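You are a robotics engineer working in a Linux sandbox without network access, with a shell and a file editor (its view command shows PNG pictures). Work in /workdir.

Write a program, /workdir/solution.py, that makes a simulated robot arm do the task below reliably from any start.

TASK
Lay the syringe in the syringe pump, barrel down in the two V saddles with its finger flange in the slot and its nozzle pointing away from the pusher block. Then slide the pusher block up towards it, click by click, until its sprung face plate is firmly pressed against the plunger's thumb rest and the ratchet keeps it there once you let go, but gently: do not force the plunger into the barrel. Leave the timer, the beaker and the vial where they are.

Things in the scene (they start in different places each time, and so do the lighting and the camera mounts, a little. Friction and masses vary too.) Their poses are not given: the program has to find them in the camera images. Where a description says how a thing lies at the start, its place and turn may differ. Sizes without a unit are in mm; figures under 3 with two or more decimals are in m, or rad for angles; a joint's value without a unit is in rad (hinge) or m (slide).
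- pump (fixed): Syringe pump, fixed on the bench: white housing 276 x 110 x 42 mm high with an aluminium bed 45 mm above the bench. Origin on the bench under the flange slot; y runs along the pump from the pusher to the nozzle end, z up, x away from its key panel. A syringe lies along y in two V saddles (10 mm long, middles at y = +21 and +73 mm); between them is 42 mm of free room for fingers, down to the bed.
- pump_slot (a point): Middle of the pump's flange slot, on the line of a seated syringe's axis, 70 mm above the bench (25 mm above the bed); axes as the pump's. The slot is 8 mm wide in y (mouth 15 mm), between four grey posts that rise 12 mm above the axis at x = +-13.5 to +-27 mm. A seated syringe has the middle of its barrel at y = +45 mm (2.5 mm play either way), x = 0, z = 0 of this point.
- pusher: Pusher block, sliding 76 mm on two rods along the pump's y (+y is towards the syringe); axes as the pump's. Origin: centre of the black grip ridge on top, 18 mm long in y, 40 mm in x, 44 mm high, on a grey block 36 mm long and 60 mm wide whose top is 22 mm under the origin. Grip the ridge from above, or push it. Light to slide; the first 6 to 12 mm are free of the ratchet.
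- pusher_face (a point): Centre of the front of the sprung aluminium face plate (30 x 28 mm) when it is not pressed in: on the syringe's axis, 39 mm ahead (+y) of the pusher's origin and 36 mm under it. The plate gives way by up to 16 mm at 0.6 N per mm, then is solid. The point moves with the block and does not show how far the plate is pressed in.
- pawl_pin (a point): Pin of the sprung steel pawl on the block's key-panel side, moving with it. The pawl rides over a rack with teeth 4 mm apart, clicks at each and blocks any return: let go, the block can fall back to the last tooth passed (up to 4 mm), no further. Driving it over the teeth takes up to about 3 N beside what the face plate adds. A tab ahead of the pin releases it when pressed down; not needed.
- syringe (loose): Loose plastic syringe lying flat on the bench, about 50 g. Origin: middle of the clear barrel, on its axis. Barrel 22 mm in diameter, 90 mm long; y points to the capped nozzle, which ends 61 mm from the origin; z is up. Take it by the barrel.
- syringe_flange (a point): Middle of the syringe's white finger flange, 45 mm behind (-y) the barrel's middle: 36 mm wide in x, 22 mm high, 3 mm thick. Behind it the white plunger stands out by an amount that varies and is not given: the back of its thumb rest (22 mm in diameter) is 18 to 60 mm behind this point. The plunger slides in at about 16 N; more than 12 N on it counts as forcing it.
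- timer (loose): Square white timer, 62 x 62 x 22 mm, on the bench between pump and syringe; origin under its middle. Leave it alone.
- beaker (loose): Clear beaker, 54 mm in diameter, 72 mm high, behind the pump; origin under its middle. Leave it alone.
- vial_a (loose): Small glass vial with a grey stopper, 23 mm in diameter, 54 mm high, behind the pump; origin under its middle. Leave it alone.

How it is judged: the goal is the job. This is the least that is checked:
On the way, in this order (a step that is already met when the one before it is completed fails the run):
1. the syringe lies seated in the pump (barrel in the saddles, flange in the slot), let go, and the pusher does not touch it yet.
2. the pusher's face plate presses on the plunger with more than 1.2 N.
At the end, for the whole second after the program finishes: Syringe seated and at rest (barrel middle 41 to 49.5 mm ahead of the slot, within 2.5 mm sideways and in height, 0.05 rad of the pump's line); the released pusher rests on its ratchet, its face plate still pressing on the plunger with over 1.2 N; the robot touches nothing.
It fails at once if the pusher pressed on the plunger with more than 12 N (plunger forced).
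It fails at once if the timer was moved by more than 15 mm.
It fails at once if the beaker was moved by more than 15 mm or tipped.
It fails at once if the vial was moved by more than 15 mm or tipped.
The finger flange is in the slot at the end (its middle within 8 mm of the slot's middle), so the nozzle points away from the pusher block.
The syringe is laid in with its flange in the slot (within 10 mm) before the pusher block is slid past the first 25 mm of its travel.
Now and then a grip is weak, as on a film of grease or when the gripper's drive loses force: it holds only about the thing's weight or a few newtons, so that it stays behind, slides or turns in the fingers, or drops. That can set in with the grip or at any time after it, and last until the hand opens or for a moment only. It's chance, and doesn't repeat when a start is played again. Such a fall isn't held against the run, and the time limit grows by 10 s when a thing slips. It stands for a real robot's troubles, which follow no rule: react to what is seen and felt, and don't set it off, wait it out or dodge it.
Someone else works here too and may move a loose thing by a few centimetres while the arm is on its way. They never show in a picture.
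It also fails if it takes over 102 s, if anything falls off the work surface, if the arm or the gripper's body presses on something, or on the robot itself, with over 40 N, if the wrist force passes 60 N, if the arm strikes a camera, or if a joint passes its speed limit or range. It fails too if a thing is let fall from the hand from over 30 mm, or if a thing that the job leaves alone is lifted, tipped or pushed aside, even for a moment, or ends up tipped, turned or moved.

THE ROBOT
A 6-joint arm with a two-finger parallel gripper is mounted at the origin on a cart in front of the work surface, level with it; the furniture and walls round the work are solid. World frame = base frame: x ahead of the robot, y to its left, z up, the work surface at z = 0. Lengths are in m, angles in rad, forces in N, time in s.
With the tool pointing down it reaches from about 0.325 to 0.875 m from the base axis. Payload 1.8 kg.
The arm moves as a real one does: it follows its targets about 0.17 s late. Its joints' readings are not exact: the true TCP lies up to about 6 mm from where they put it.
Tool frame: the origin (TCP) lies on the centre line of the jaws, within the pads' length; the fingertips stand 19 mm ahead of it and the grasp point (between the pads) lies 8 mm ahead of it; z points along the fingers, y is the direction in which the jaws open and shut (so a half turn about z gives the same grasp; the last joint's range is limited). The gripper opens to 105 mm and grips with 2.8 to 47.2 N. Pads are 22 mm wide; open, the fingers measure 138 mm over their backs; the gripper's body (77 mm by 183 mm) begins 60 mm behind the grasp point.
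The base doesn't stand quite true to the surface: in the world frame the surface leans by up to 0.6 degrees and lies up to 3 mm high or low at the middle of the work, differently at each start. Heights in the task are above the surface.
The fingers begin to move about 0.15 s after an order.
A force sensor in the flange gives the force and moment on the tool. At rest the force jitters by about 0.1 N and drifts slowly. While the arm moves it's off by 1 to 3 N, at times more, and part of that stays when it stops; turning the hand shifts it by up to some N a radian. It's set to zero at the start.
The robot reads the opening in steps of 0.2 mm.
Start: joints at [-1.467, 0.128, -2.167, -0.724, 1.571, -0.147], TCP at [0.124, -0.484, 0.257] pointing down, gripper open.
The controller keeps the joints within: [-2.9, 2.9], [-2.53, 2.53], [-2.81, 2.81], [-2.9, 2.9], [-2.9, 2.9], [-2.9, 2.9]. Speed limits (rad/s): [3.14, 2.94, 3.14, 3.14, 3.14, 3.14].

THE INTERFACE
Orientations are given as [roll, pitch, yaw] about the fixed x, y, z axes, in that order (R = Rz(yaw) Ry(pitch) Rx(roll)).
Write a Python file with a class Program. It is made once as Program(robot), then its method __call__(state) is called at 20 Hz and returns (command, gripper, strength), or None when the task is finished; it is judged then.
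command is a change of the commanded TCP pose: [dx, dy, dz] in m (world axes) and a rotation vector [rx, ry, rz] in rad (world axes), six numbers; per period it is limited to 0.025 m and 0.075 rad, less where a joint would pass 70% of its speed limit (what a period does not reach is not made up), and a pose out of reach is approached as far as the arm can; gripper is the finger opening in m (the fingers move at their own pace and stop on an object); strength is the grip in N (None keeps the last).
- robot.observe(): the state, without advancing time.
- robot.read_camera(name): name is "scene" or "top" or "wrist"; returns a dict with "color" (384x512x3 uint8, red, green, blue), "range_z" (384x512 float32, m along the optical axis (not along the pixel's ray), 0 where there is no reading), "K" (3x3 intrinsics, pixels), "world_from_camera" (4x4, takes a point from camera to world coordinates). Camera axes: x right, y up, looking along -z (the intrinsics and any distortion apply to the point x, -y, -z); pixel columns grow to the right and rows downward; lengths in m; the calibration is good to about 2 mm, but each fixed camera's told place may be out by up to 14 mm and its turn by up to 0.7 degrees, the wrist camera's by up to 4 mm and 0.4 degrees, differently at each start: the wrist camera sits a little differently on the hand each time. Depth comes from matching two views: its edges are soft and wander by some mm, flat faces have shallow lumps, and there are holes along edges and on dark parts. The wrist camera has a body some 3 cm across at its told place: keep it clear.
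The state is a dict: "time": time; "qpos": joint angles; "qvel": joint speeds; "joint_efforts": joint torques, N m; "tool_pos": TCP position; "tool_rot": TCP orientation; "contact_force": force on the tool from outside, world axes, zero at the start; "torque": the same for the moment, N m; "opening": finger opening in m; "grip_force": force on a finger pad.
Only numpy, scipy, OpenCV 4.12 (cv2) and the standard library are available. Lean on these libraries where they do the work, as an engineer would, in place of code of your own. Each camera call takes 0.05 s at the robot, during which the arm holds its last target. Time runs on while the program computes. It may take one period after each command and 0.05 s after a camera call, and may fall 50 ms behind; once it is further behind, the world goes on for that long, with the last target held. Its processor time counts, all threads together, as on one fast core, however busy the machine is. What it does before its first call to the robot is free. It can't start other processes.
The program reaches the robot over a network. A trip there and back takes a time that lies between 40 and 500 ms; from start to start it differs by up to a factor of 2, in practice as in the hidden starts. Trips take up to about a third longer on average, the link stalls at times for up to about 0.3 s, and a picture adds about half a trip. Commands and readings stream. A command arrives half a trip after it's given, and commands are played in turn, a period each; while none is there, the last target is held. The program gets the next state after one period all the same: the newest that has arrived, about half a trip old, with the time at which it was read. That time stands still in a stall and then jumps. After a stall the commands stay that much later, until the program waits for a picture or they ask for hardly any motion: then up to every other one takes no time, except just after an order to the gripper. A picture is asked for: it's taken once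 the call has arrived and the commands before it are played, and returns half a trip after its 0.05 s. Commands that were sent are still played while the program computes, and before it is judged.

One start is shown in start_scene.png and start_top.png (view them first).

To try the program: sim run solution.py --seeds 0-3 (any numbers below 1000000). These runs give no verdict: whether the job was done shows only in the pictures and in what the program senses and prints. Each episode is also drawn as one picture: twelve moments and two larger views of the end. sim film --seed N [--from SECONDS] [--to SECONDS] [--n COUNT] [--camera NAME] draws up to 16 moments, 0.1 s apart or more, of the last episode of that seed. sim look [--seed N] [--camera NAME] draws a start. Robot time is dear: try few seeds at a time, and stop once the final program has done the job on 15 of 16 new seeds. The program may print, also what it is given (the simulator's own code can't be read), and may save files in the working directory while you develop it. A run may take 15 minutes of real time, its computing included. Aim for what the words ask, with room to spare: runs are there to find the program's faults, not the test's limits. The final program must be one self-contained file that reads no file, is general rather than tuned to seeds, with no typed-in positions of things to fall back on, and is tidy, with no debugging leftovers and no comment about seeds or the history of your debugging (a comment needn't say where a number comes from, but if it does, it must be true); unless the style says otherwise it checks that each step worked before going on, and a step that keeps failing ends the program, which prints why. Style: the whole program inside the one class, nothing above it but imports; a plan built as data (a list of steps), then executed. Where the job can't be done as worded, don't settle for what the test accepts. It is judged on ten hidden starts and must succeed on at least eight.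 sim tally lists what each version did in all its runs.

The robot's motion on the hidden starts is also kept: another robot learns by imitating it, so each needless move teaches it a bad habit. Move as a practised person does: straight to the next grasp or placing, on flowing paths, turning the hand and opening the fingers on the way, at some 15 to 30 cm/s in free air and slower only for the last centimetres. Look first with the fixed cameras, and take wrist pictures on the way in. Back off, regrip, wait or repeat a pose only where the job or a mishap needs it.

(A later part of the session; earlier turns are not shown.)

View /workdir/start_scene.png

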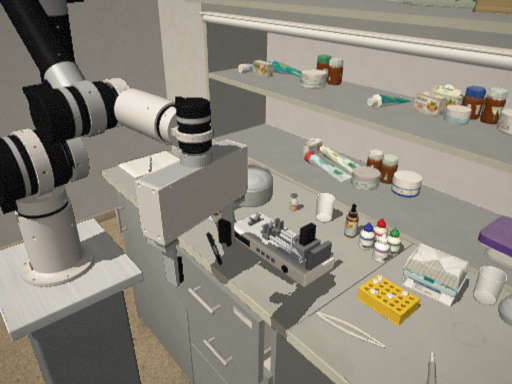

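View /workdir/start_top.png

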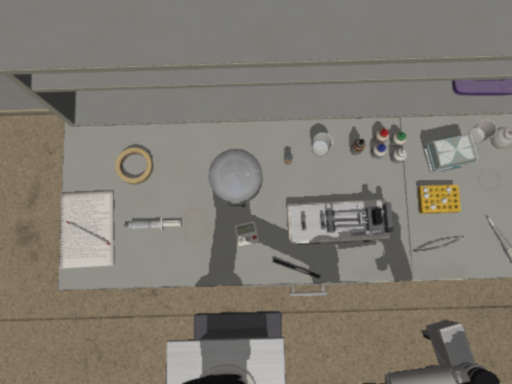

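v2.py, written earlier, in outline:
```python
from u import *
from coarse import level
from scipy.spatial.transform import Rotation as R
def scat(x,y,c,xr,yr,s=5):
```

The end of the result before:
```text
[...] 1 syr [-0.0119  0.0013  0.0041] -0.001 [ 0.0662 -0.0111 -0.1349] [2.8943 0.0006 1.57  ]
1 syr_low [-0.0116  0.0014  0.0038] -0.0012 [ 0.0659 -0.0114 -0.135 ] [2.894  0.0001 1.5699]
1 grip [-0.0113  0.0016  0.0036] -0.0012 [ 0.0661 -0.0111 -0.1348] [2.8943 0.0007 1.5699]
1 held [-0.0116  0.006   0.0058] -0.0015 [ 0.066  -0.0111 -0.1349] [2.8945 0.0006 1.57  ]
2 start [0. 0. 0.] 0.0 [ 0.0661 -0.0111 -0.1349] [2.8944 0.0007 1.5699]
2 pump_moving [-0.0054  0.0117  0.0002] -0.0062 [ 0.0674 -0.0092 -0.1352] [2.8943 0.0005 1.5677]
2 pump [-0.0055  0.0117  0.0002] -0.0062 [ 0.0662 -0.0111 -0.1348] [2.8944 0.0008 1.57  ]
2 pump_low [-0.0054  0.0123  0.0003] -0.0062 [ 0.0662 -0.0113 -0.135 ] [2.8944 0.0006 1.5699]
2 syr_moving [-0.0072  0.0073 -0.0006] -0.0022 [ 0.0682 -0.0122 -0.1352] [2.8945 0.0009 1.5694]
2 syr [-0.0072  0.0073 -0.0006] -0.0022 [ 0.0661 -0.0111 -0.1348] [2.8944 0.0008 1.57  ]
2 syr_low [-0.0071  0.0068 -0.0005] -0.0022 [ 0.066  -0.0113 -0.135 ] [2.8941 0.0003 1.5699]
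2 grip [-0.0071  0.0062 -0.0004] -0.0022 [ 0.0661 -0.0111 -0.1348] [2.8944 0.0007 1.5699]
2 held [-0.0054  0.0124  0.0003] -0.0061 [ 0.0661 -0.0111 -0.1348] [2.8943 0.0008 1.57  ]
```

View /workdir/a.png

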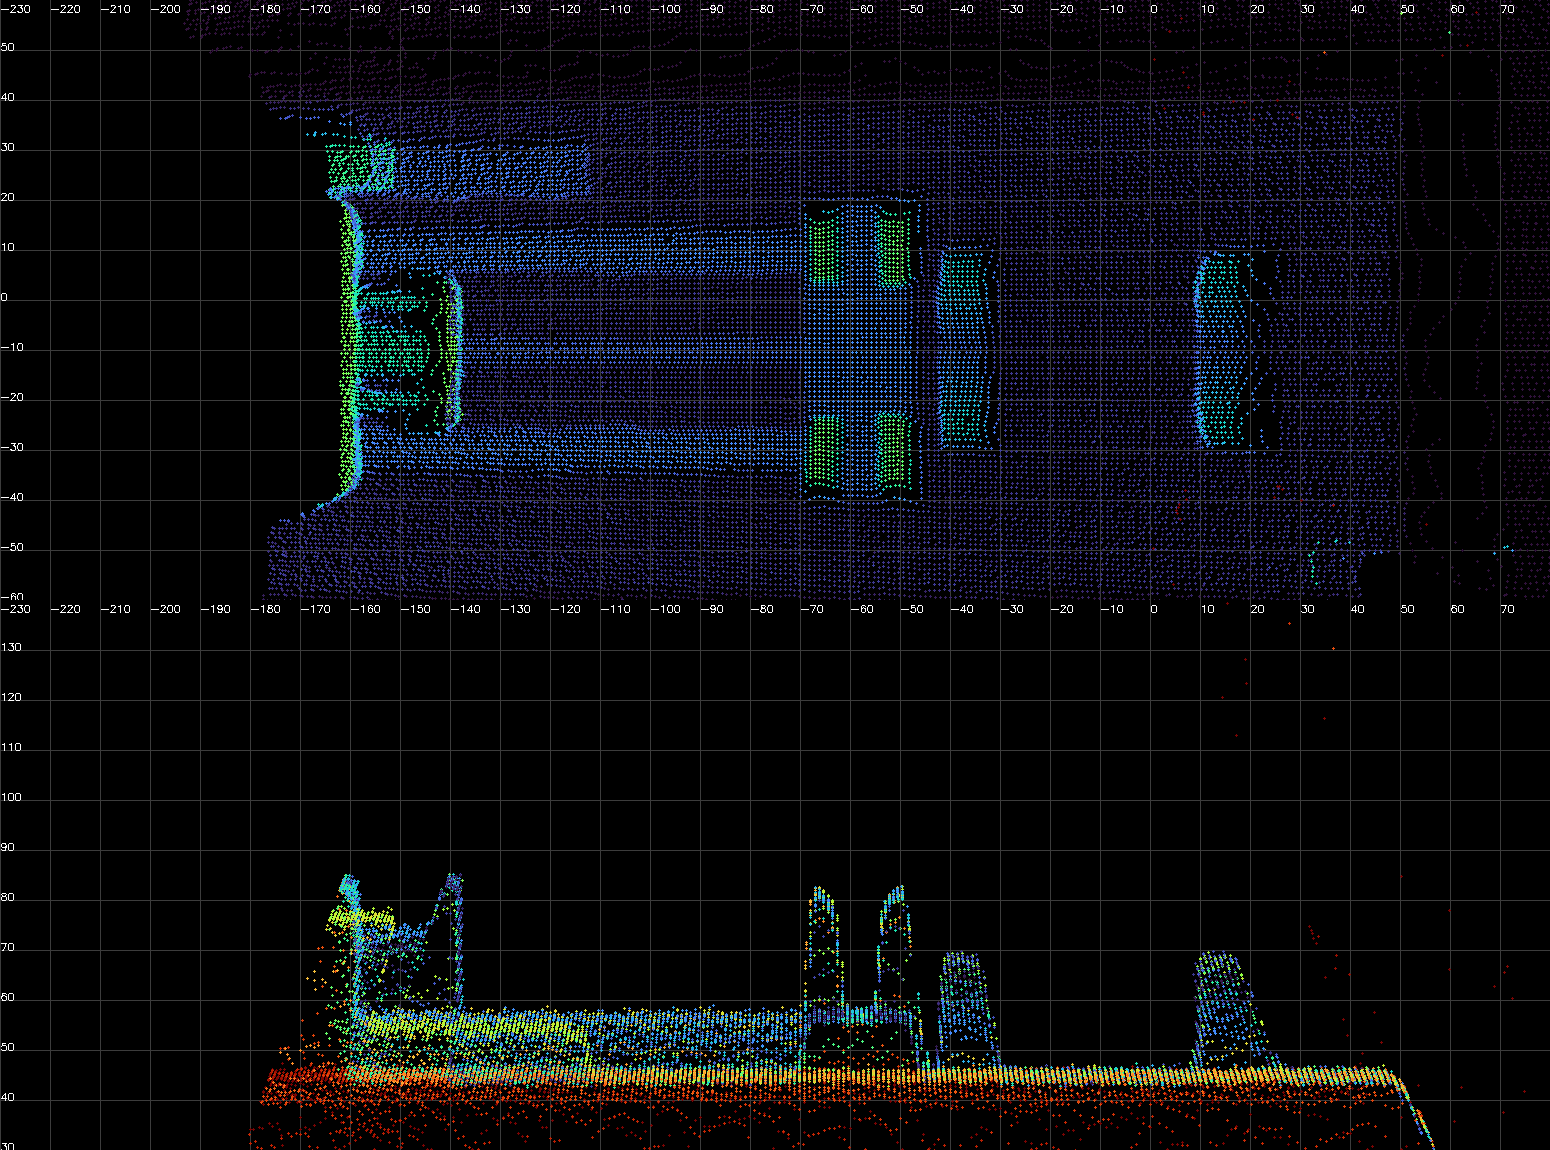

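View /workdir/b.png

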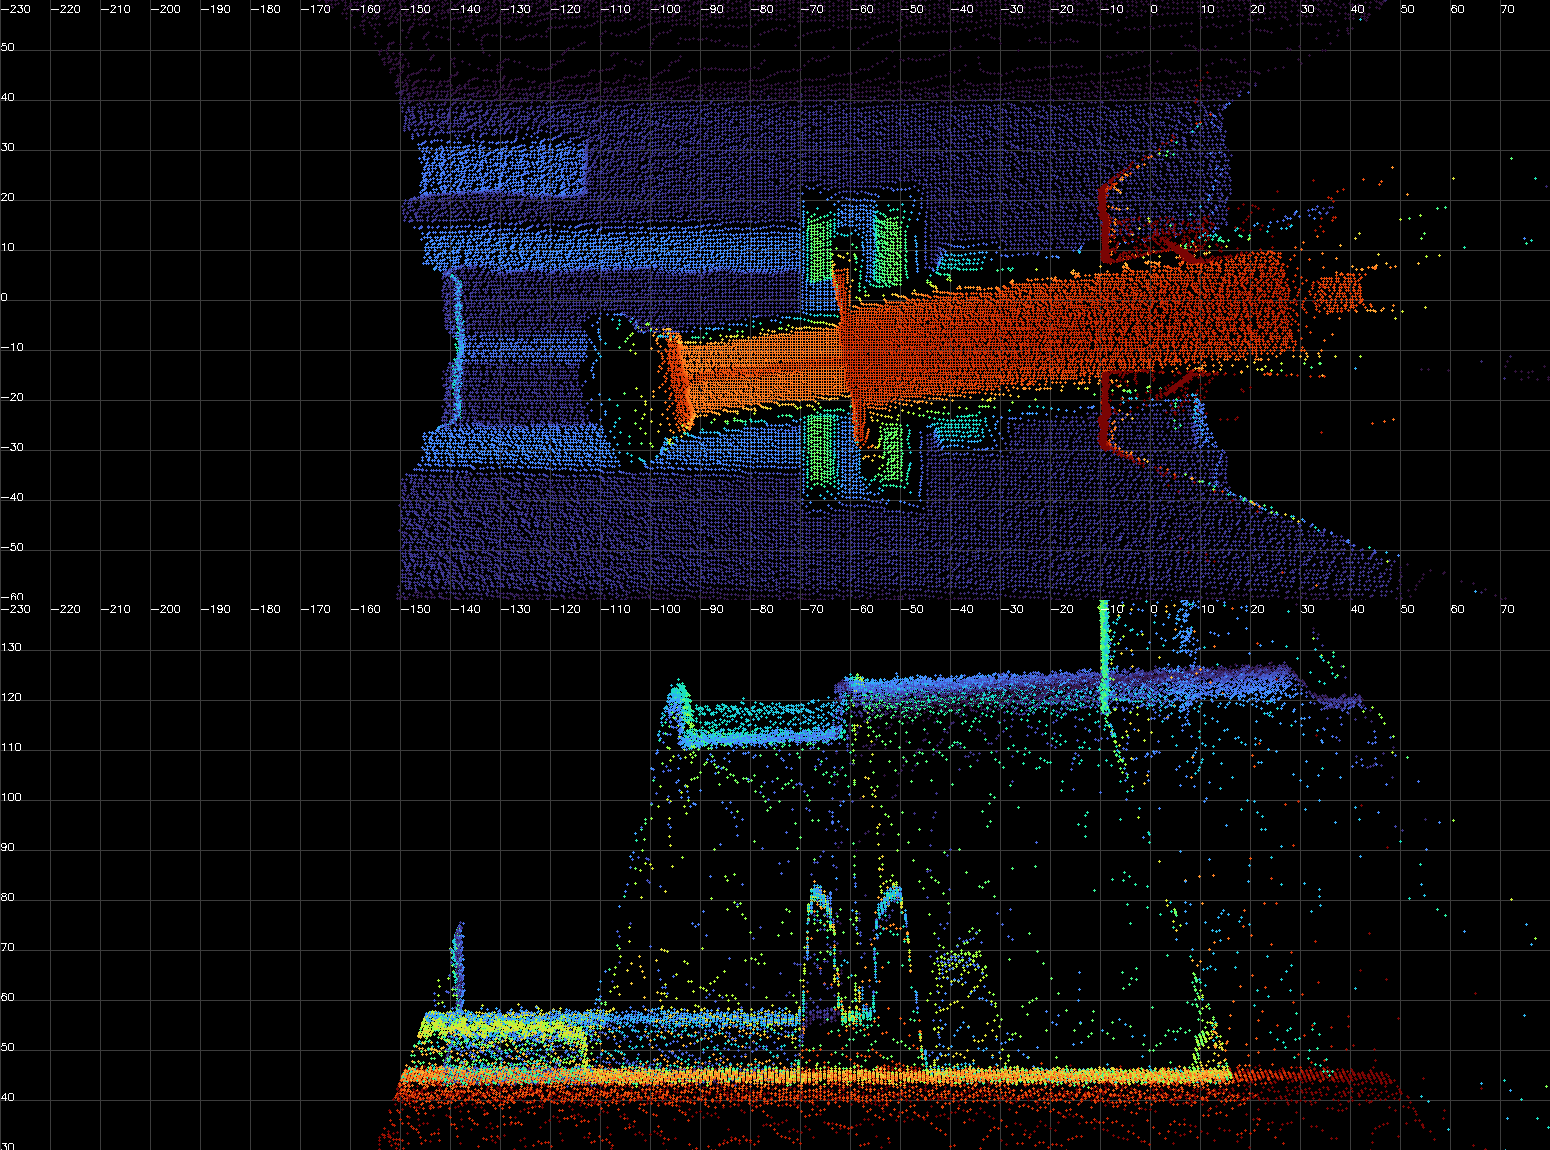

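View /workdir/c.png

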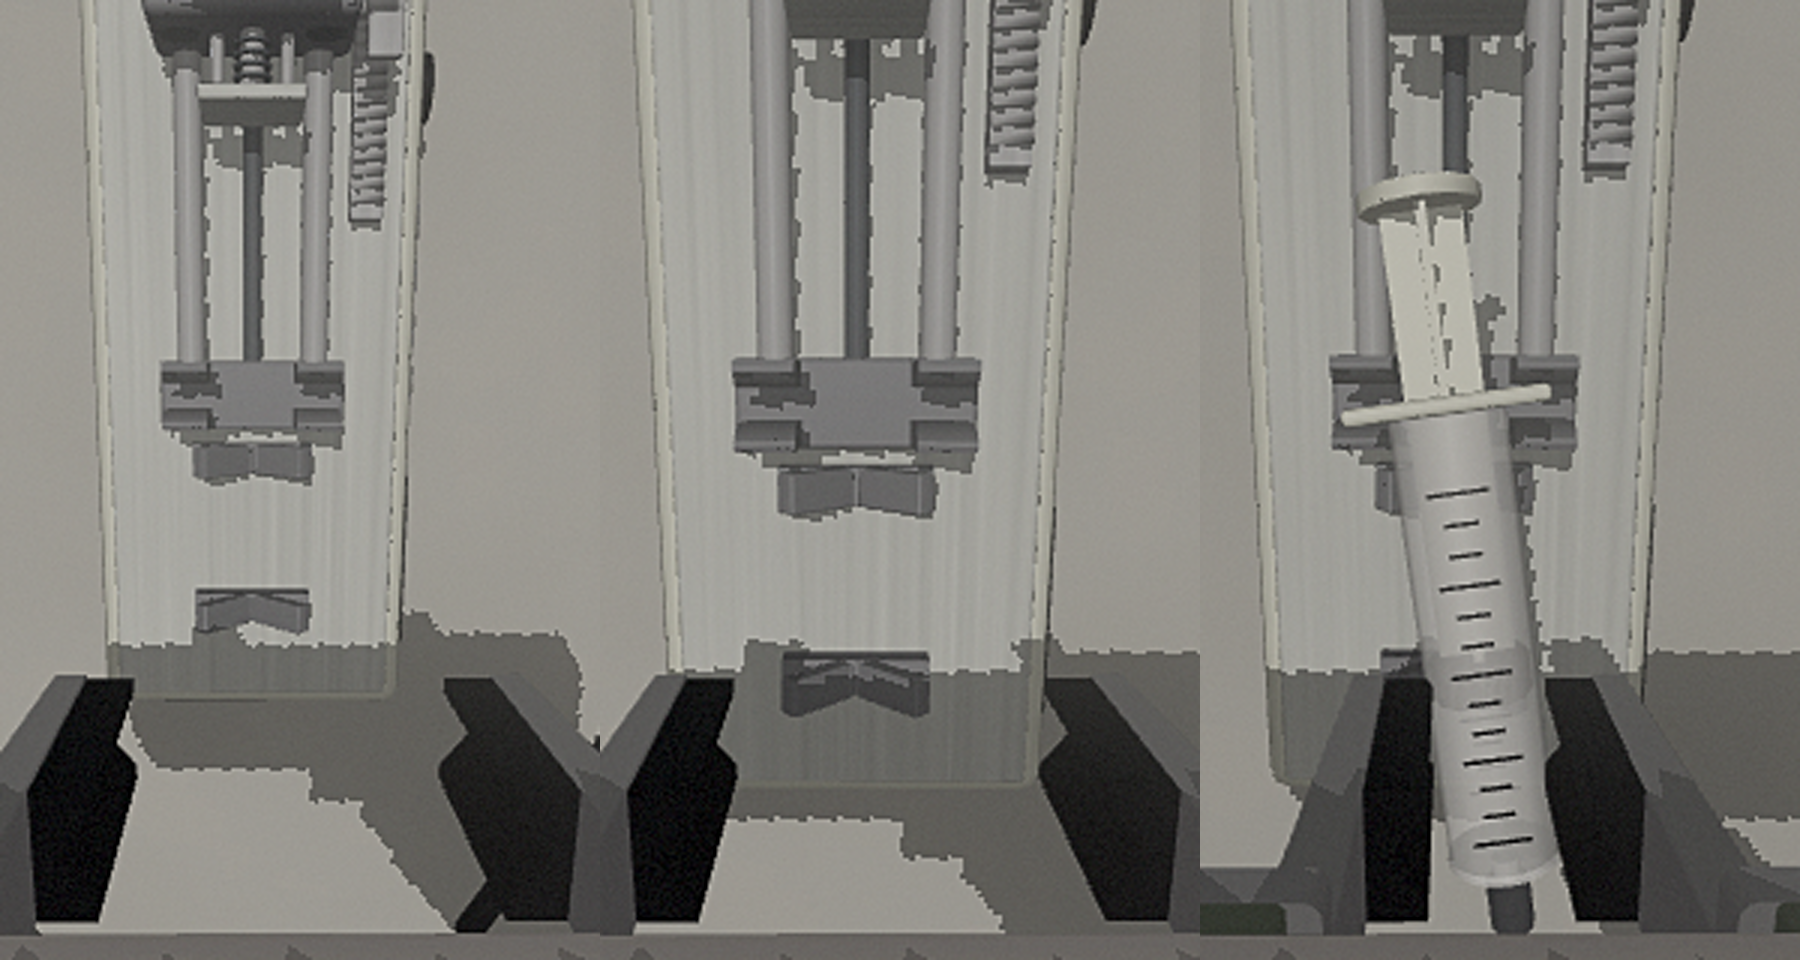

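```bash
cd /workdir; cat > v3.py <<'E'
from v2 import *
def tool(c,st):
    P,ok=cloud(c);Rt=R.from_euler("xyz",st["tool_rot"]).as_matrix()
    return (P[ok]-st["tool_pos"])@Rt*1e3
out=[]
for i in range(3):
    pics,log=pickle.load(open(f"data/e_{KEYS[i]}.pkl","rb"));p={c["n"]:c for c in pics}
    for n in ("start","grip") if i<2 else ():
        q=tool(p[n],p[n]["st"]);q=q[(q[:,2]<35)&(abs(q[:,0])<50)&(abs(q[:,1])<90)]
        out.append(np.hstack([scat(q[:,1],-q[:,2],cm(q[:,0],-15,15),(-90,90),(-40,90),3.5),scat(q[:,0],-q[:,2],cm(q[:,1],-70,70),(-30,50),(-40,90),3.5),scat(q[:,1],q[:,0],cm(q[:,2],-60,20),(-90,90),(-60,70),3.5)]))
cv2.imwrite("a.png",np.vstack(out))
cv2.imwrite("b.png",np.vstack([np.hstack([start(i)["wrist"]["color"][...,::-1] for i in (0,1,4)]),np.hstack([hm(start(i)["wrist"],.2,.35) for i in (0,1,4)])]))
E
python3 v3.py
```

View /workdir/a.png

View /workdir/b.png

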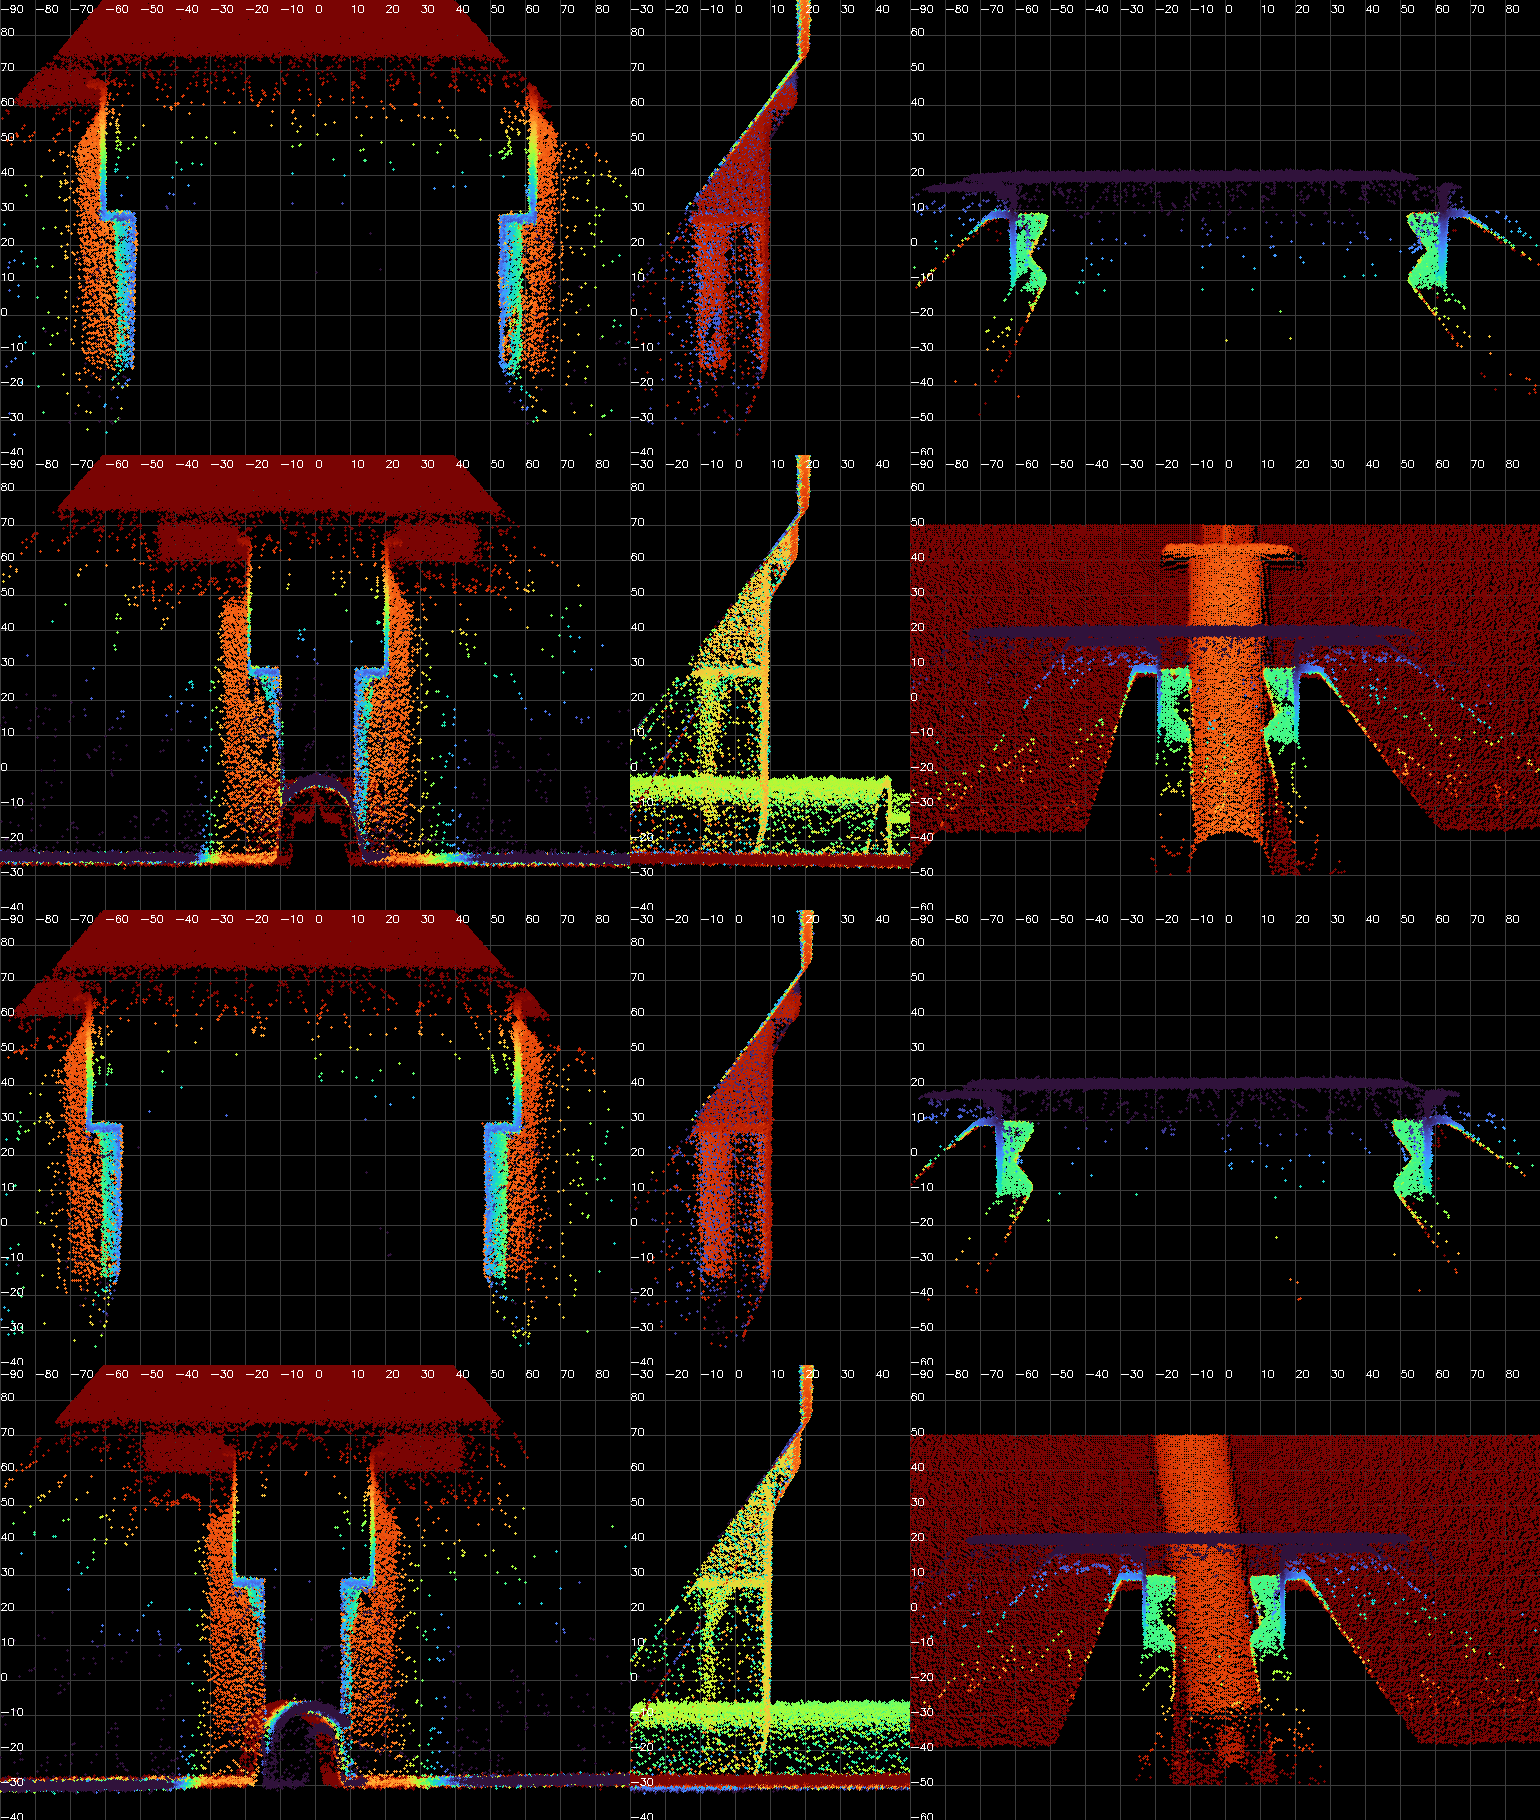

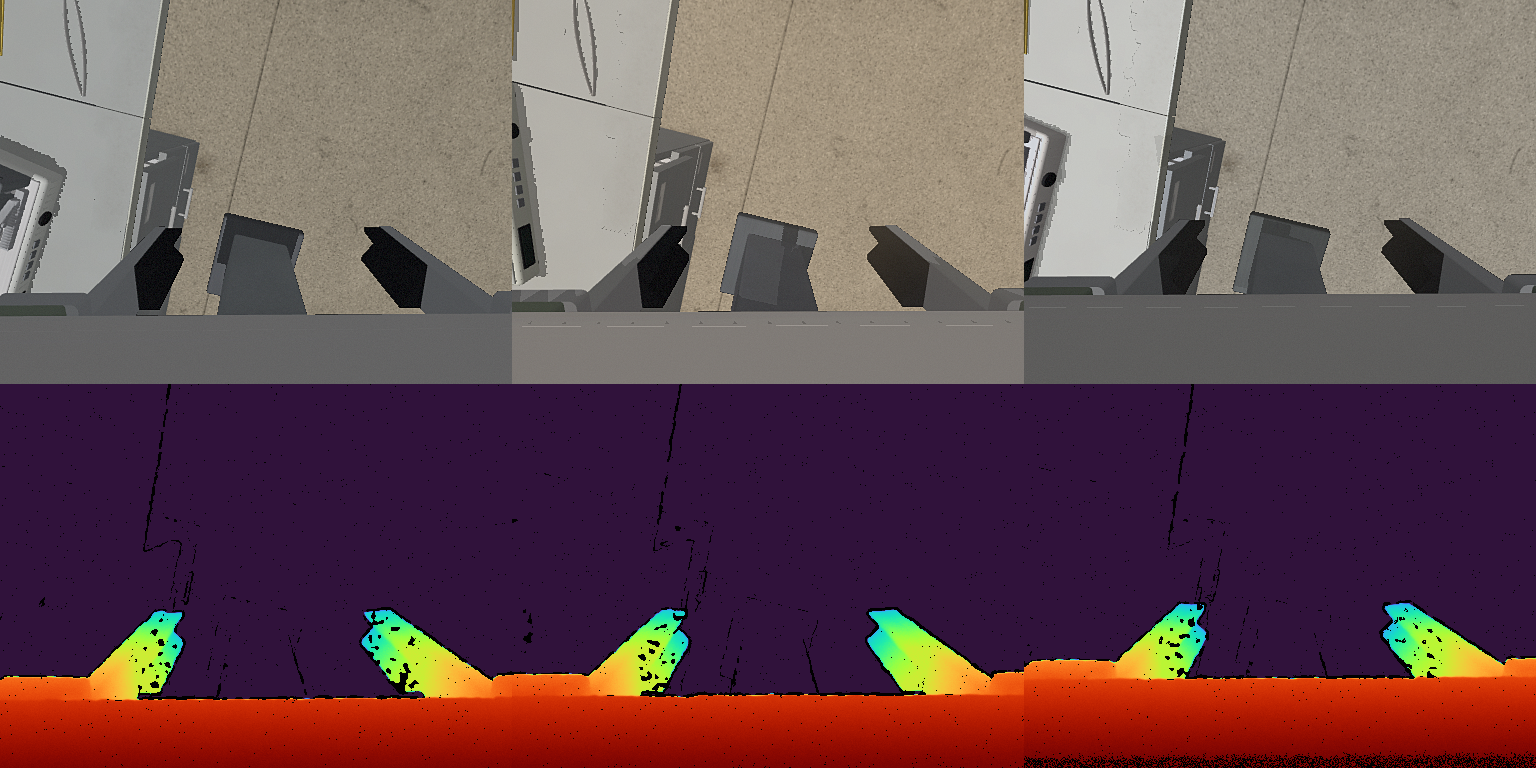

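```bash
cd /workdir; cat > v4.py <<'E'
from v2 import *
np.set_printoptions(precision=2)
def tool(c,st):
    P,ok=cloud(c);Rt=R.from_euler("xyz",st["tool_rot"]).as_matrix()
    return (P[ok]-st["tool_pos"])@Rt*1e3
def cal(q,w):
    o=np.zeros(3);h=w/2
    for t in (6,3,2,1.5):
        p=q-o;ay=abs(p[:,1])-h
        inner=(abs(ay-9)<t)&(p[:,2]<-35)&(p[:,2]>-50)&(p[:,0]<5)&(p[:,0]>-5)
        a,b=np.median(p[inner&(p[:,1]>0),1]),np.median(p[inner&(p[:,1]<0),1]);o[1]+=(a+b)/2
        p=q-o;ay=abs(p[:,1])-h
        fr=(ay>9.5)&(ay<14)&(abs(p[:,2]+8)<16)&(abs(p[:,0]-10)<t);o[0]+=np.median(p[fr,0])-10
        top=(ay>2)&(ay<8)&(abs(p[:,0])<8)&(abs(p[:,2]+28)<t);o[2]+=np.median(p[top,2])+28
    p=q-o;ay=abs(p[:,1])-h
    top=(ay>2)&(ay<8)&(abs(p[:,0])<18)&(abs(p[:,2]+28)<1.5)
    fr=(ay>2)&(ay<14)&(abs(p[:,0]-10)<1.5)&(p[:,2]<30)&(p[:,2]>0)
    return np.r_[o,(a-b)/2-h,np.percentile(p[top,0],[.5,99.5]),np.percentile(p[fr,2],99),inner.sum(),top.sum()]
A=np.array([cal(tool(start(i)["wrist"],start(i)["state"]),105.3) for i in range(12)]);print(A,A.mean(0),A.std(0),sep="\n")
for i in range(3):
    pics,log=pickle.load(open(f"data/e_{KEYS[i]}.pkl","rb"))
    for c in pics:
        if c["n"] in("pump","syr","syr_low"): print(i,cal(tool(c,c["st"]),c["st"]["opening"]*1e3))
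for st,p,w in log[205:245]: print(st["time"],(st["tool_pos"]-p)*1e3,w,st["opening"],st["grip_force"],st["contact_force"])
pics,log=pickle.load(open(f"data/e_{KEYS[0]}.pkl","rb"))
for st,p,w in log[205:290:3]: print(st["time"],(st["tool_pos"])*1e3,w,st["opening"],st["grip_force"],st["contact_force"],st["qpos"])
E
python3 v4.py
```

View /workdir/pics/film_15_0.png

```text
[[  -1.22    0.86    0.13    8.81  -11.05    9.8    16.36  861.   1013.  ]
 [  -0.49   -3.26    0.26    8.45  -11.28   10.01   16.57  789.   1009.  ]
 [  -2.17   -0.19    1.69    8.78  -11.29    9.84   16.68  775.    996.  ]
 [   1.33   -0.38   -0.63    8.62  -11.54    9.67   15.84  791.    948.  ]
 [   1.91   -0.46    4.17    8.71   -9.36   10.1    16.22  487.    868.  ]
 [   3.41    0.34    3.18    8.88   -8.69    9.97   15.58  480.    807.  ]
 [   0.78    0.74   -1.77    8.66  -10.99    9.94   15.67  846.   1054.  ]
 [   0.78   -1.73    0.36    8.77  -10.93   10.08   17.55  733.   1004.  ]
 [  -0.08   -2.13    0.3     8.73  -10.72    9.63   15.51  794.    893.  ]
 [   0.89    0.84    0.27    8.9   -10.96    9.74   15.52  831.    931.  ]
 [  -1.18   -2.96    3.13    8.72  -11.07    9.85   16.57  686.    947.  ]
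 [  -2.33    0.28    2.86    9.    -11.43    9.91   16.57  755.    987.  ]]
[  0.14  -0.67   1.16   8.75 -10.78   9.88  16.22 735.67 954.75]
[  1.64   1.42   1.73   0.14   0.82   0.15   0.59 121.75  67.82]
0 [  -1.13    0.89    0.04    8.71  -11.74    9.79   15.86  523.   1013.  ]
0 [ -1.18   0.89   0.14   8.68 -11.18   9.78  16.55 533.   963.  ]
0 [  -1.14    0.38    0.01    8.69  -11.35    9.75   17.    527.   1029.  ]
1 [ -0.4   -3.28   0.17   8.58 -10.85  10.16  16.07 526.   994.  ]
1 [ -0.45  -3.32   0.11   8.66 -11.16  10.02  15.76 520.   917.  ]
1 [  -0.74   -3.75    0.08    8.62  -10.98   10.05   18.58  524.   1021.  ]
2 [ -2.    -0.18   1.81   8.71 -10.79  10.09  15.96 526.   909.  ]
2 [ -2.01  -0.24   1.74   8.67 -10.82  10.05  15.91 532.   873.  ]
2 [ -2.23  -0.49   1.68   8.6  -11.11  10.03  16.73 530.   963.  ]
12.375 [ 3.89  0.63 10.7 ] 0.06 0.060099 0.0 [-0.66 -0.54 -0.39]
12.4333 [3.38 0.46 5.5 ] 0.06 0.060099 0.0 [-0.85 -1.02 -0.22]
12.4833 [2.77 0.26 2.73] 0.06 0.060099 0.0 [-0.39 -1.36 -0.51]
12.5333 [2.04 0.04 1.41] 0.06 0.060099 0.0 [-0.68 -1.14 -0.6 ]
12.5833 [ 1.71 -0.07  2.09] 0.06 0.060099 0.0 [-0.67 -1.19 -0.07]
12.8917 [ 0.54 -0.45  3.96] 0.06 0.060099 0.0 [-0.81 -0.4   0.5 ]
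12.9667 [ 0.4  -0.48  7.03] 0.06 0.060099 0.0 [-0.51 -1.05  0.38]
13.0 [ 0.33 -0.51 10.9 ] 0.06 0.060099 0.0 [-0.28 -1.17  0.09]
13.0917 [ 0.25 -0.54 15.3 ] 0.06 0.060099 0.0 [-0.7  -0.71  0.16]
13.125 [ 0.21 -0.54 20.  ] 0.06 0.060099 0.0 [-0.48 -0.64  0.24]
13.1917 [ 0.53 -0.43 25.02] 0.06 0.060099 0.0 [-0.53 -1.3  -0.02]
13.225 [ 0.91 -0.32 29.57] 0.06 0.060099 0.0 [-0.73 -0.83  0.41]
13.275 [ 1.19 -0.22 32.58] 0.06 0.060099 0.0 [-0.42 -0.18  1.04]
13.3083 [ 1.11 -0.26 34.21] 0.06 0.060099 0.0 [-0.47 -0.32  0.5 ]
13.35 [ 0.61 -0.37 33.65] 0.06 0.060099 0.0 [-0.52 -1.07 -0.47]
13.4333 [-0.48 -0.62 28.1 ] 0.06 0.060099 0.0 [-0.86 -0.74  0.13]
13.475 [-1.08 -0.79 24.44] 0.06 0.060099 0.0 [-0.05 -0.79  0.25]
13.5333 [-2.14 -1.15 18.71] 0.06 0.060099 0.0 [-0.59 -0.23  0.13]
13.5833 [-3.3  -1.51 13.51] 0.06 0.060099 0.0 [-0.87 -1.5  -0.39]
13.6333 [-3.82 -1.66  8.75] 0.06 0.060099 0.0 [-0.41 -1.3   0.25]
13.6833 [-3.51 -1.57  4.94] 0.06 0.060099 0.0 [-0.43 -0.93 -0.15]
13.7083 [-3.29 -1.5   3.39] 0.06 0.060099 0.0 [-1.12 -1.12 -0.27]
13.7583 [-2.87 -1.37  1.06] 0 0.060099 0.0 [-0.47 -1.18 -0.49]
13.7917 [-2.62 -1.28  0.12] 0 0.060099 0.0 [-0.6  -1.47 -0.47]
13.8833 [-1.56 -0.94 -0.11] 0 0.060099 0.0 [-0.58 -0.67 -0.15]
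13.9167 [-1.11 -0.82  0.19] 0 0.060099 0.0 [-0.24 -0.67  0.18]
13.9833 [-0.63 -0.66  0.5 ] 0 0.060099 0.0 [-0.6  -0.83 -0.23]
14.0417 [-0.45 -0.59  0.61] 0 0.060099 0.0 [-0.66 -0.67 -0.2 ]
14.0917 [-0.33 -0.58  0.67] 0 0.060099 0.0 [-0.67 -1.1  -0.06]
14.1333 [-0.27 -0.54  0.7 ] 0 0.057888 0.0 [-0.55 -0.95 -0.12]
14.1667 [-0.24 -0.52  0.71] 0 0.053466 0.0 [-0.56 -0.95 -0.07]
14.2333 [-0.18 -0.51  0.73] 0 0.042411000000000004 0.0 [-0.67 -0.86  0.12]
14.2583 [-0.15 -0.51  0.75] 0 0.037788 0.0 [-0.54 -0.89 -0.04]
14.3083 [-0.1  -0.48  0.78] 0 0.028341 0.06462022662162781 [-0.24 -0.86 -0.22]
14.3667 [-0.06 -0.49  0.79] 0 0.02211 18.533427715301514 [-0.82 -0.76  0.64]
14.425 [-0.08 -0.47  0.78] 0 0.02211 18.475865945219994 [-0.79 -1.01  0.62]
14.4917 [-0.06 -0.49  0.79] 0 0.02211 18.475565314292908 [-0.79 -0.95  0.91]
14.5167 [-0.06 -0.48  0.8 ] 0 0.02211 18.475348949432373 [-0.91 -0.97  0.54]
14.575 [-0.07 -0.47  0.79] 0 0.02211 18.475727140903473 [-0.79 -1.18  0.78]
14.6417 [-0.06 -0.47  0.79] 0 0.02211 18.475755527615547 [-0.94 -0.71  0.65]
12.8 [424.92 221.34  60.68] 0.06 0.060099 0.0 [-1.74  0.69  0.7 ] [ 0.33  0.7  -2.39 -1.53  1.57  1.43]
12.9333 [422.02 220.37  47.65] 0.06 0.060099 0.0 [-1.81  0.16 -0.12] [ 0.33  0.74 -2.39 -1.56  1.57  1.43]
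13.1083 [421.09 220.04  33.53] 0.06 0.060099 0.0 [-1.63  0.69 -0.21] [ 0.33  0.79 -2.39 -1.6   1.57  1.43]
13.2333 [421.91 220.33  27.5 ] 0 0.060099 0.0 [-1.69  0.27 -0.45] [ 0.33  0.82 -2.38 -1.62  1.57  1.43]
13.4 [423.48 220.85  27.48] 0 0.060099 0.0 [-2.09  0.23  0.16] [ 0.33  0.82 -2.38 -1.63  1.57  1.43]
13.5583 [423.94 221.    27.74] 0 0.058692 0.0 [-2.27  0.13  0.2 ] [ 0.33  0.82 -2.38 -1.63  1.57  1.43]
13.7083 [424.04 221.05  27.78] 0 0.034773 0.07674758322536945 [-2.15  0.08  0.2 ] [ 0.33  0.82 -2.38 -1.63  1.57  1.43]
13.8583 [424.05 221.05  27.78] 0 0.022512 18.61944705247879 [-2.25  0.04 -0.27] [ 0.33  0.82 -2.38 -1.63  1.57  1.43]
14.0083 [424.04 221.05  27.77] 0 0.021909 5.05693607032299 [-2.25  0.39  0.05] [ 0.33  0.82 -2.38 -1.63  1.57  1.43]
14.1167 [424.04 221.05  27.77] 0 0.021909 3.876240849494934 [-1.73 -0.06  0.08] [ 0.33  0.82 -2.38 -1.63  1.57  1.43]
14.6167 [424.   221.17  27.78] 0 0.021909 3.8655028492212296 [-1.83  0.24  0.18] [ 0.33  0.82 -2.38 -1.63  1.57  1.43]
14.775 [423.98 221.17  27.75] 0 0.021909 3.8656065613031387 [-1.73  0.18 -0.12] [ 0.33  0.82 -2.38 -1.63  1.57  1.43]
14.9 [424.48 221.33  29.1 ] 0 0.021909 3.8654429465532303 [-1.97  0.01 -0.64] [ 0.33  0.82 -2.38 -1.63  1.57  1.43]
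15.0583 [427.53 222.39  44.29] 0 0.005628 0.0 [-2.16  0.65  0.13] [ 0.33  0.76 -2.38 -1.58  1.57  1.43]
15.2083 [429.16 222.94  67.14] 0 0.000402 0.0 [-2.08 -0.1  -0.56] [ 0.33  0.68 -2.38 -1.5   1.57  1.43]
15.3667 [428.95 222.87  98.41] 0 0.000402 0.0 [-1.39 -0.09 -0.43] [ 0.33  0.57 -2.38 -1.39  1.57  1.43]
15.525 [425.87 221.81 125.88] 0 0.000402 0.0 [-2.2  -0.08 -0.39] [ 0.33  0.46 -2.38 -1.28  1.57  1.43]
15.65 [425.73 221.76 142.08] 0 0.000402 0.0 [-0.97 -0.64 -0.15] [ 0.33  0.41 -2.37 -1.22  1.57  1.43]
15.7917 [425.47 221.67 150.8 ] 0 0.000402 0.0 [-1.23  0.57 -0.06] [ 0.33  0.38 -2.37 -1.18  1.57  1.43]
15.9667 [424.52 220.56 150.34] 0 0.000402 0.0 [-1.8   1.12 -0.35] [ 0.33  0.38 -2.37 -1.18  1.57  1.43]
16.1167 [427.45 212.18 150.97] 0 0.000402 0.0 [-1.11  0.74  0.45] [ 0.31  0.37 -2.37 -1.18  1.57  1.43]
16.2667 [427.49 197.38 149.15] 0 0.000402 0.0 [-1.3  -0.15 -0.06] [ 0.28  0.37 -2.39 -1.18  1.57  1.42]
16.4 [429.73 182.25 148.9 ] 0 0.000402 0.0 [-2.21 -0.09  0.15] [ 0.24  0.36 -2.4  -1.19  1.57  1.41]
16.575 [432.9  159.01 147.97] 0 0.000402 0.0 [-1.44  0.38 -0.17] [ 0.19  0.36 -2.42 -1.21  1.57  1.39]
16.7 [435.5  140.33 147.16] 0 0.000402 0.0 [-1.35  1.11 -0.14] [ 0.15  0.36 -2.43 -1.22  1.57  1.38]
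16.875 [439.49 111.48 145.9 ] 0 0.000402 0.0 [-0.01  0.33  0.26] [ 0.09  0.36 -2.45 -1.23  1.57  1.36]
16.9833 [442.24  92.27 145.45] 0 0.000402 0.0 [0.38 0.58 0.47] [ 0.04  0.36 -2.45 -1.24  1.57  1.34]
17.15 [447.01  61.18 145.77] 0 0.000402 0.0 [-0.45  0.75  0.53] [-0.03  0.36 -2.46 -1.25  1.57  1.32]
17.3167 [450.97  28.85 145.99] 0 0.000402 0.0 [0.39 0.14 0.1 ] [-0.1   0.36 -2.46 -1.25  1.57  1.3 ]
```

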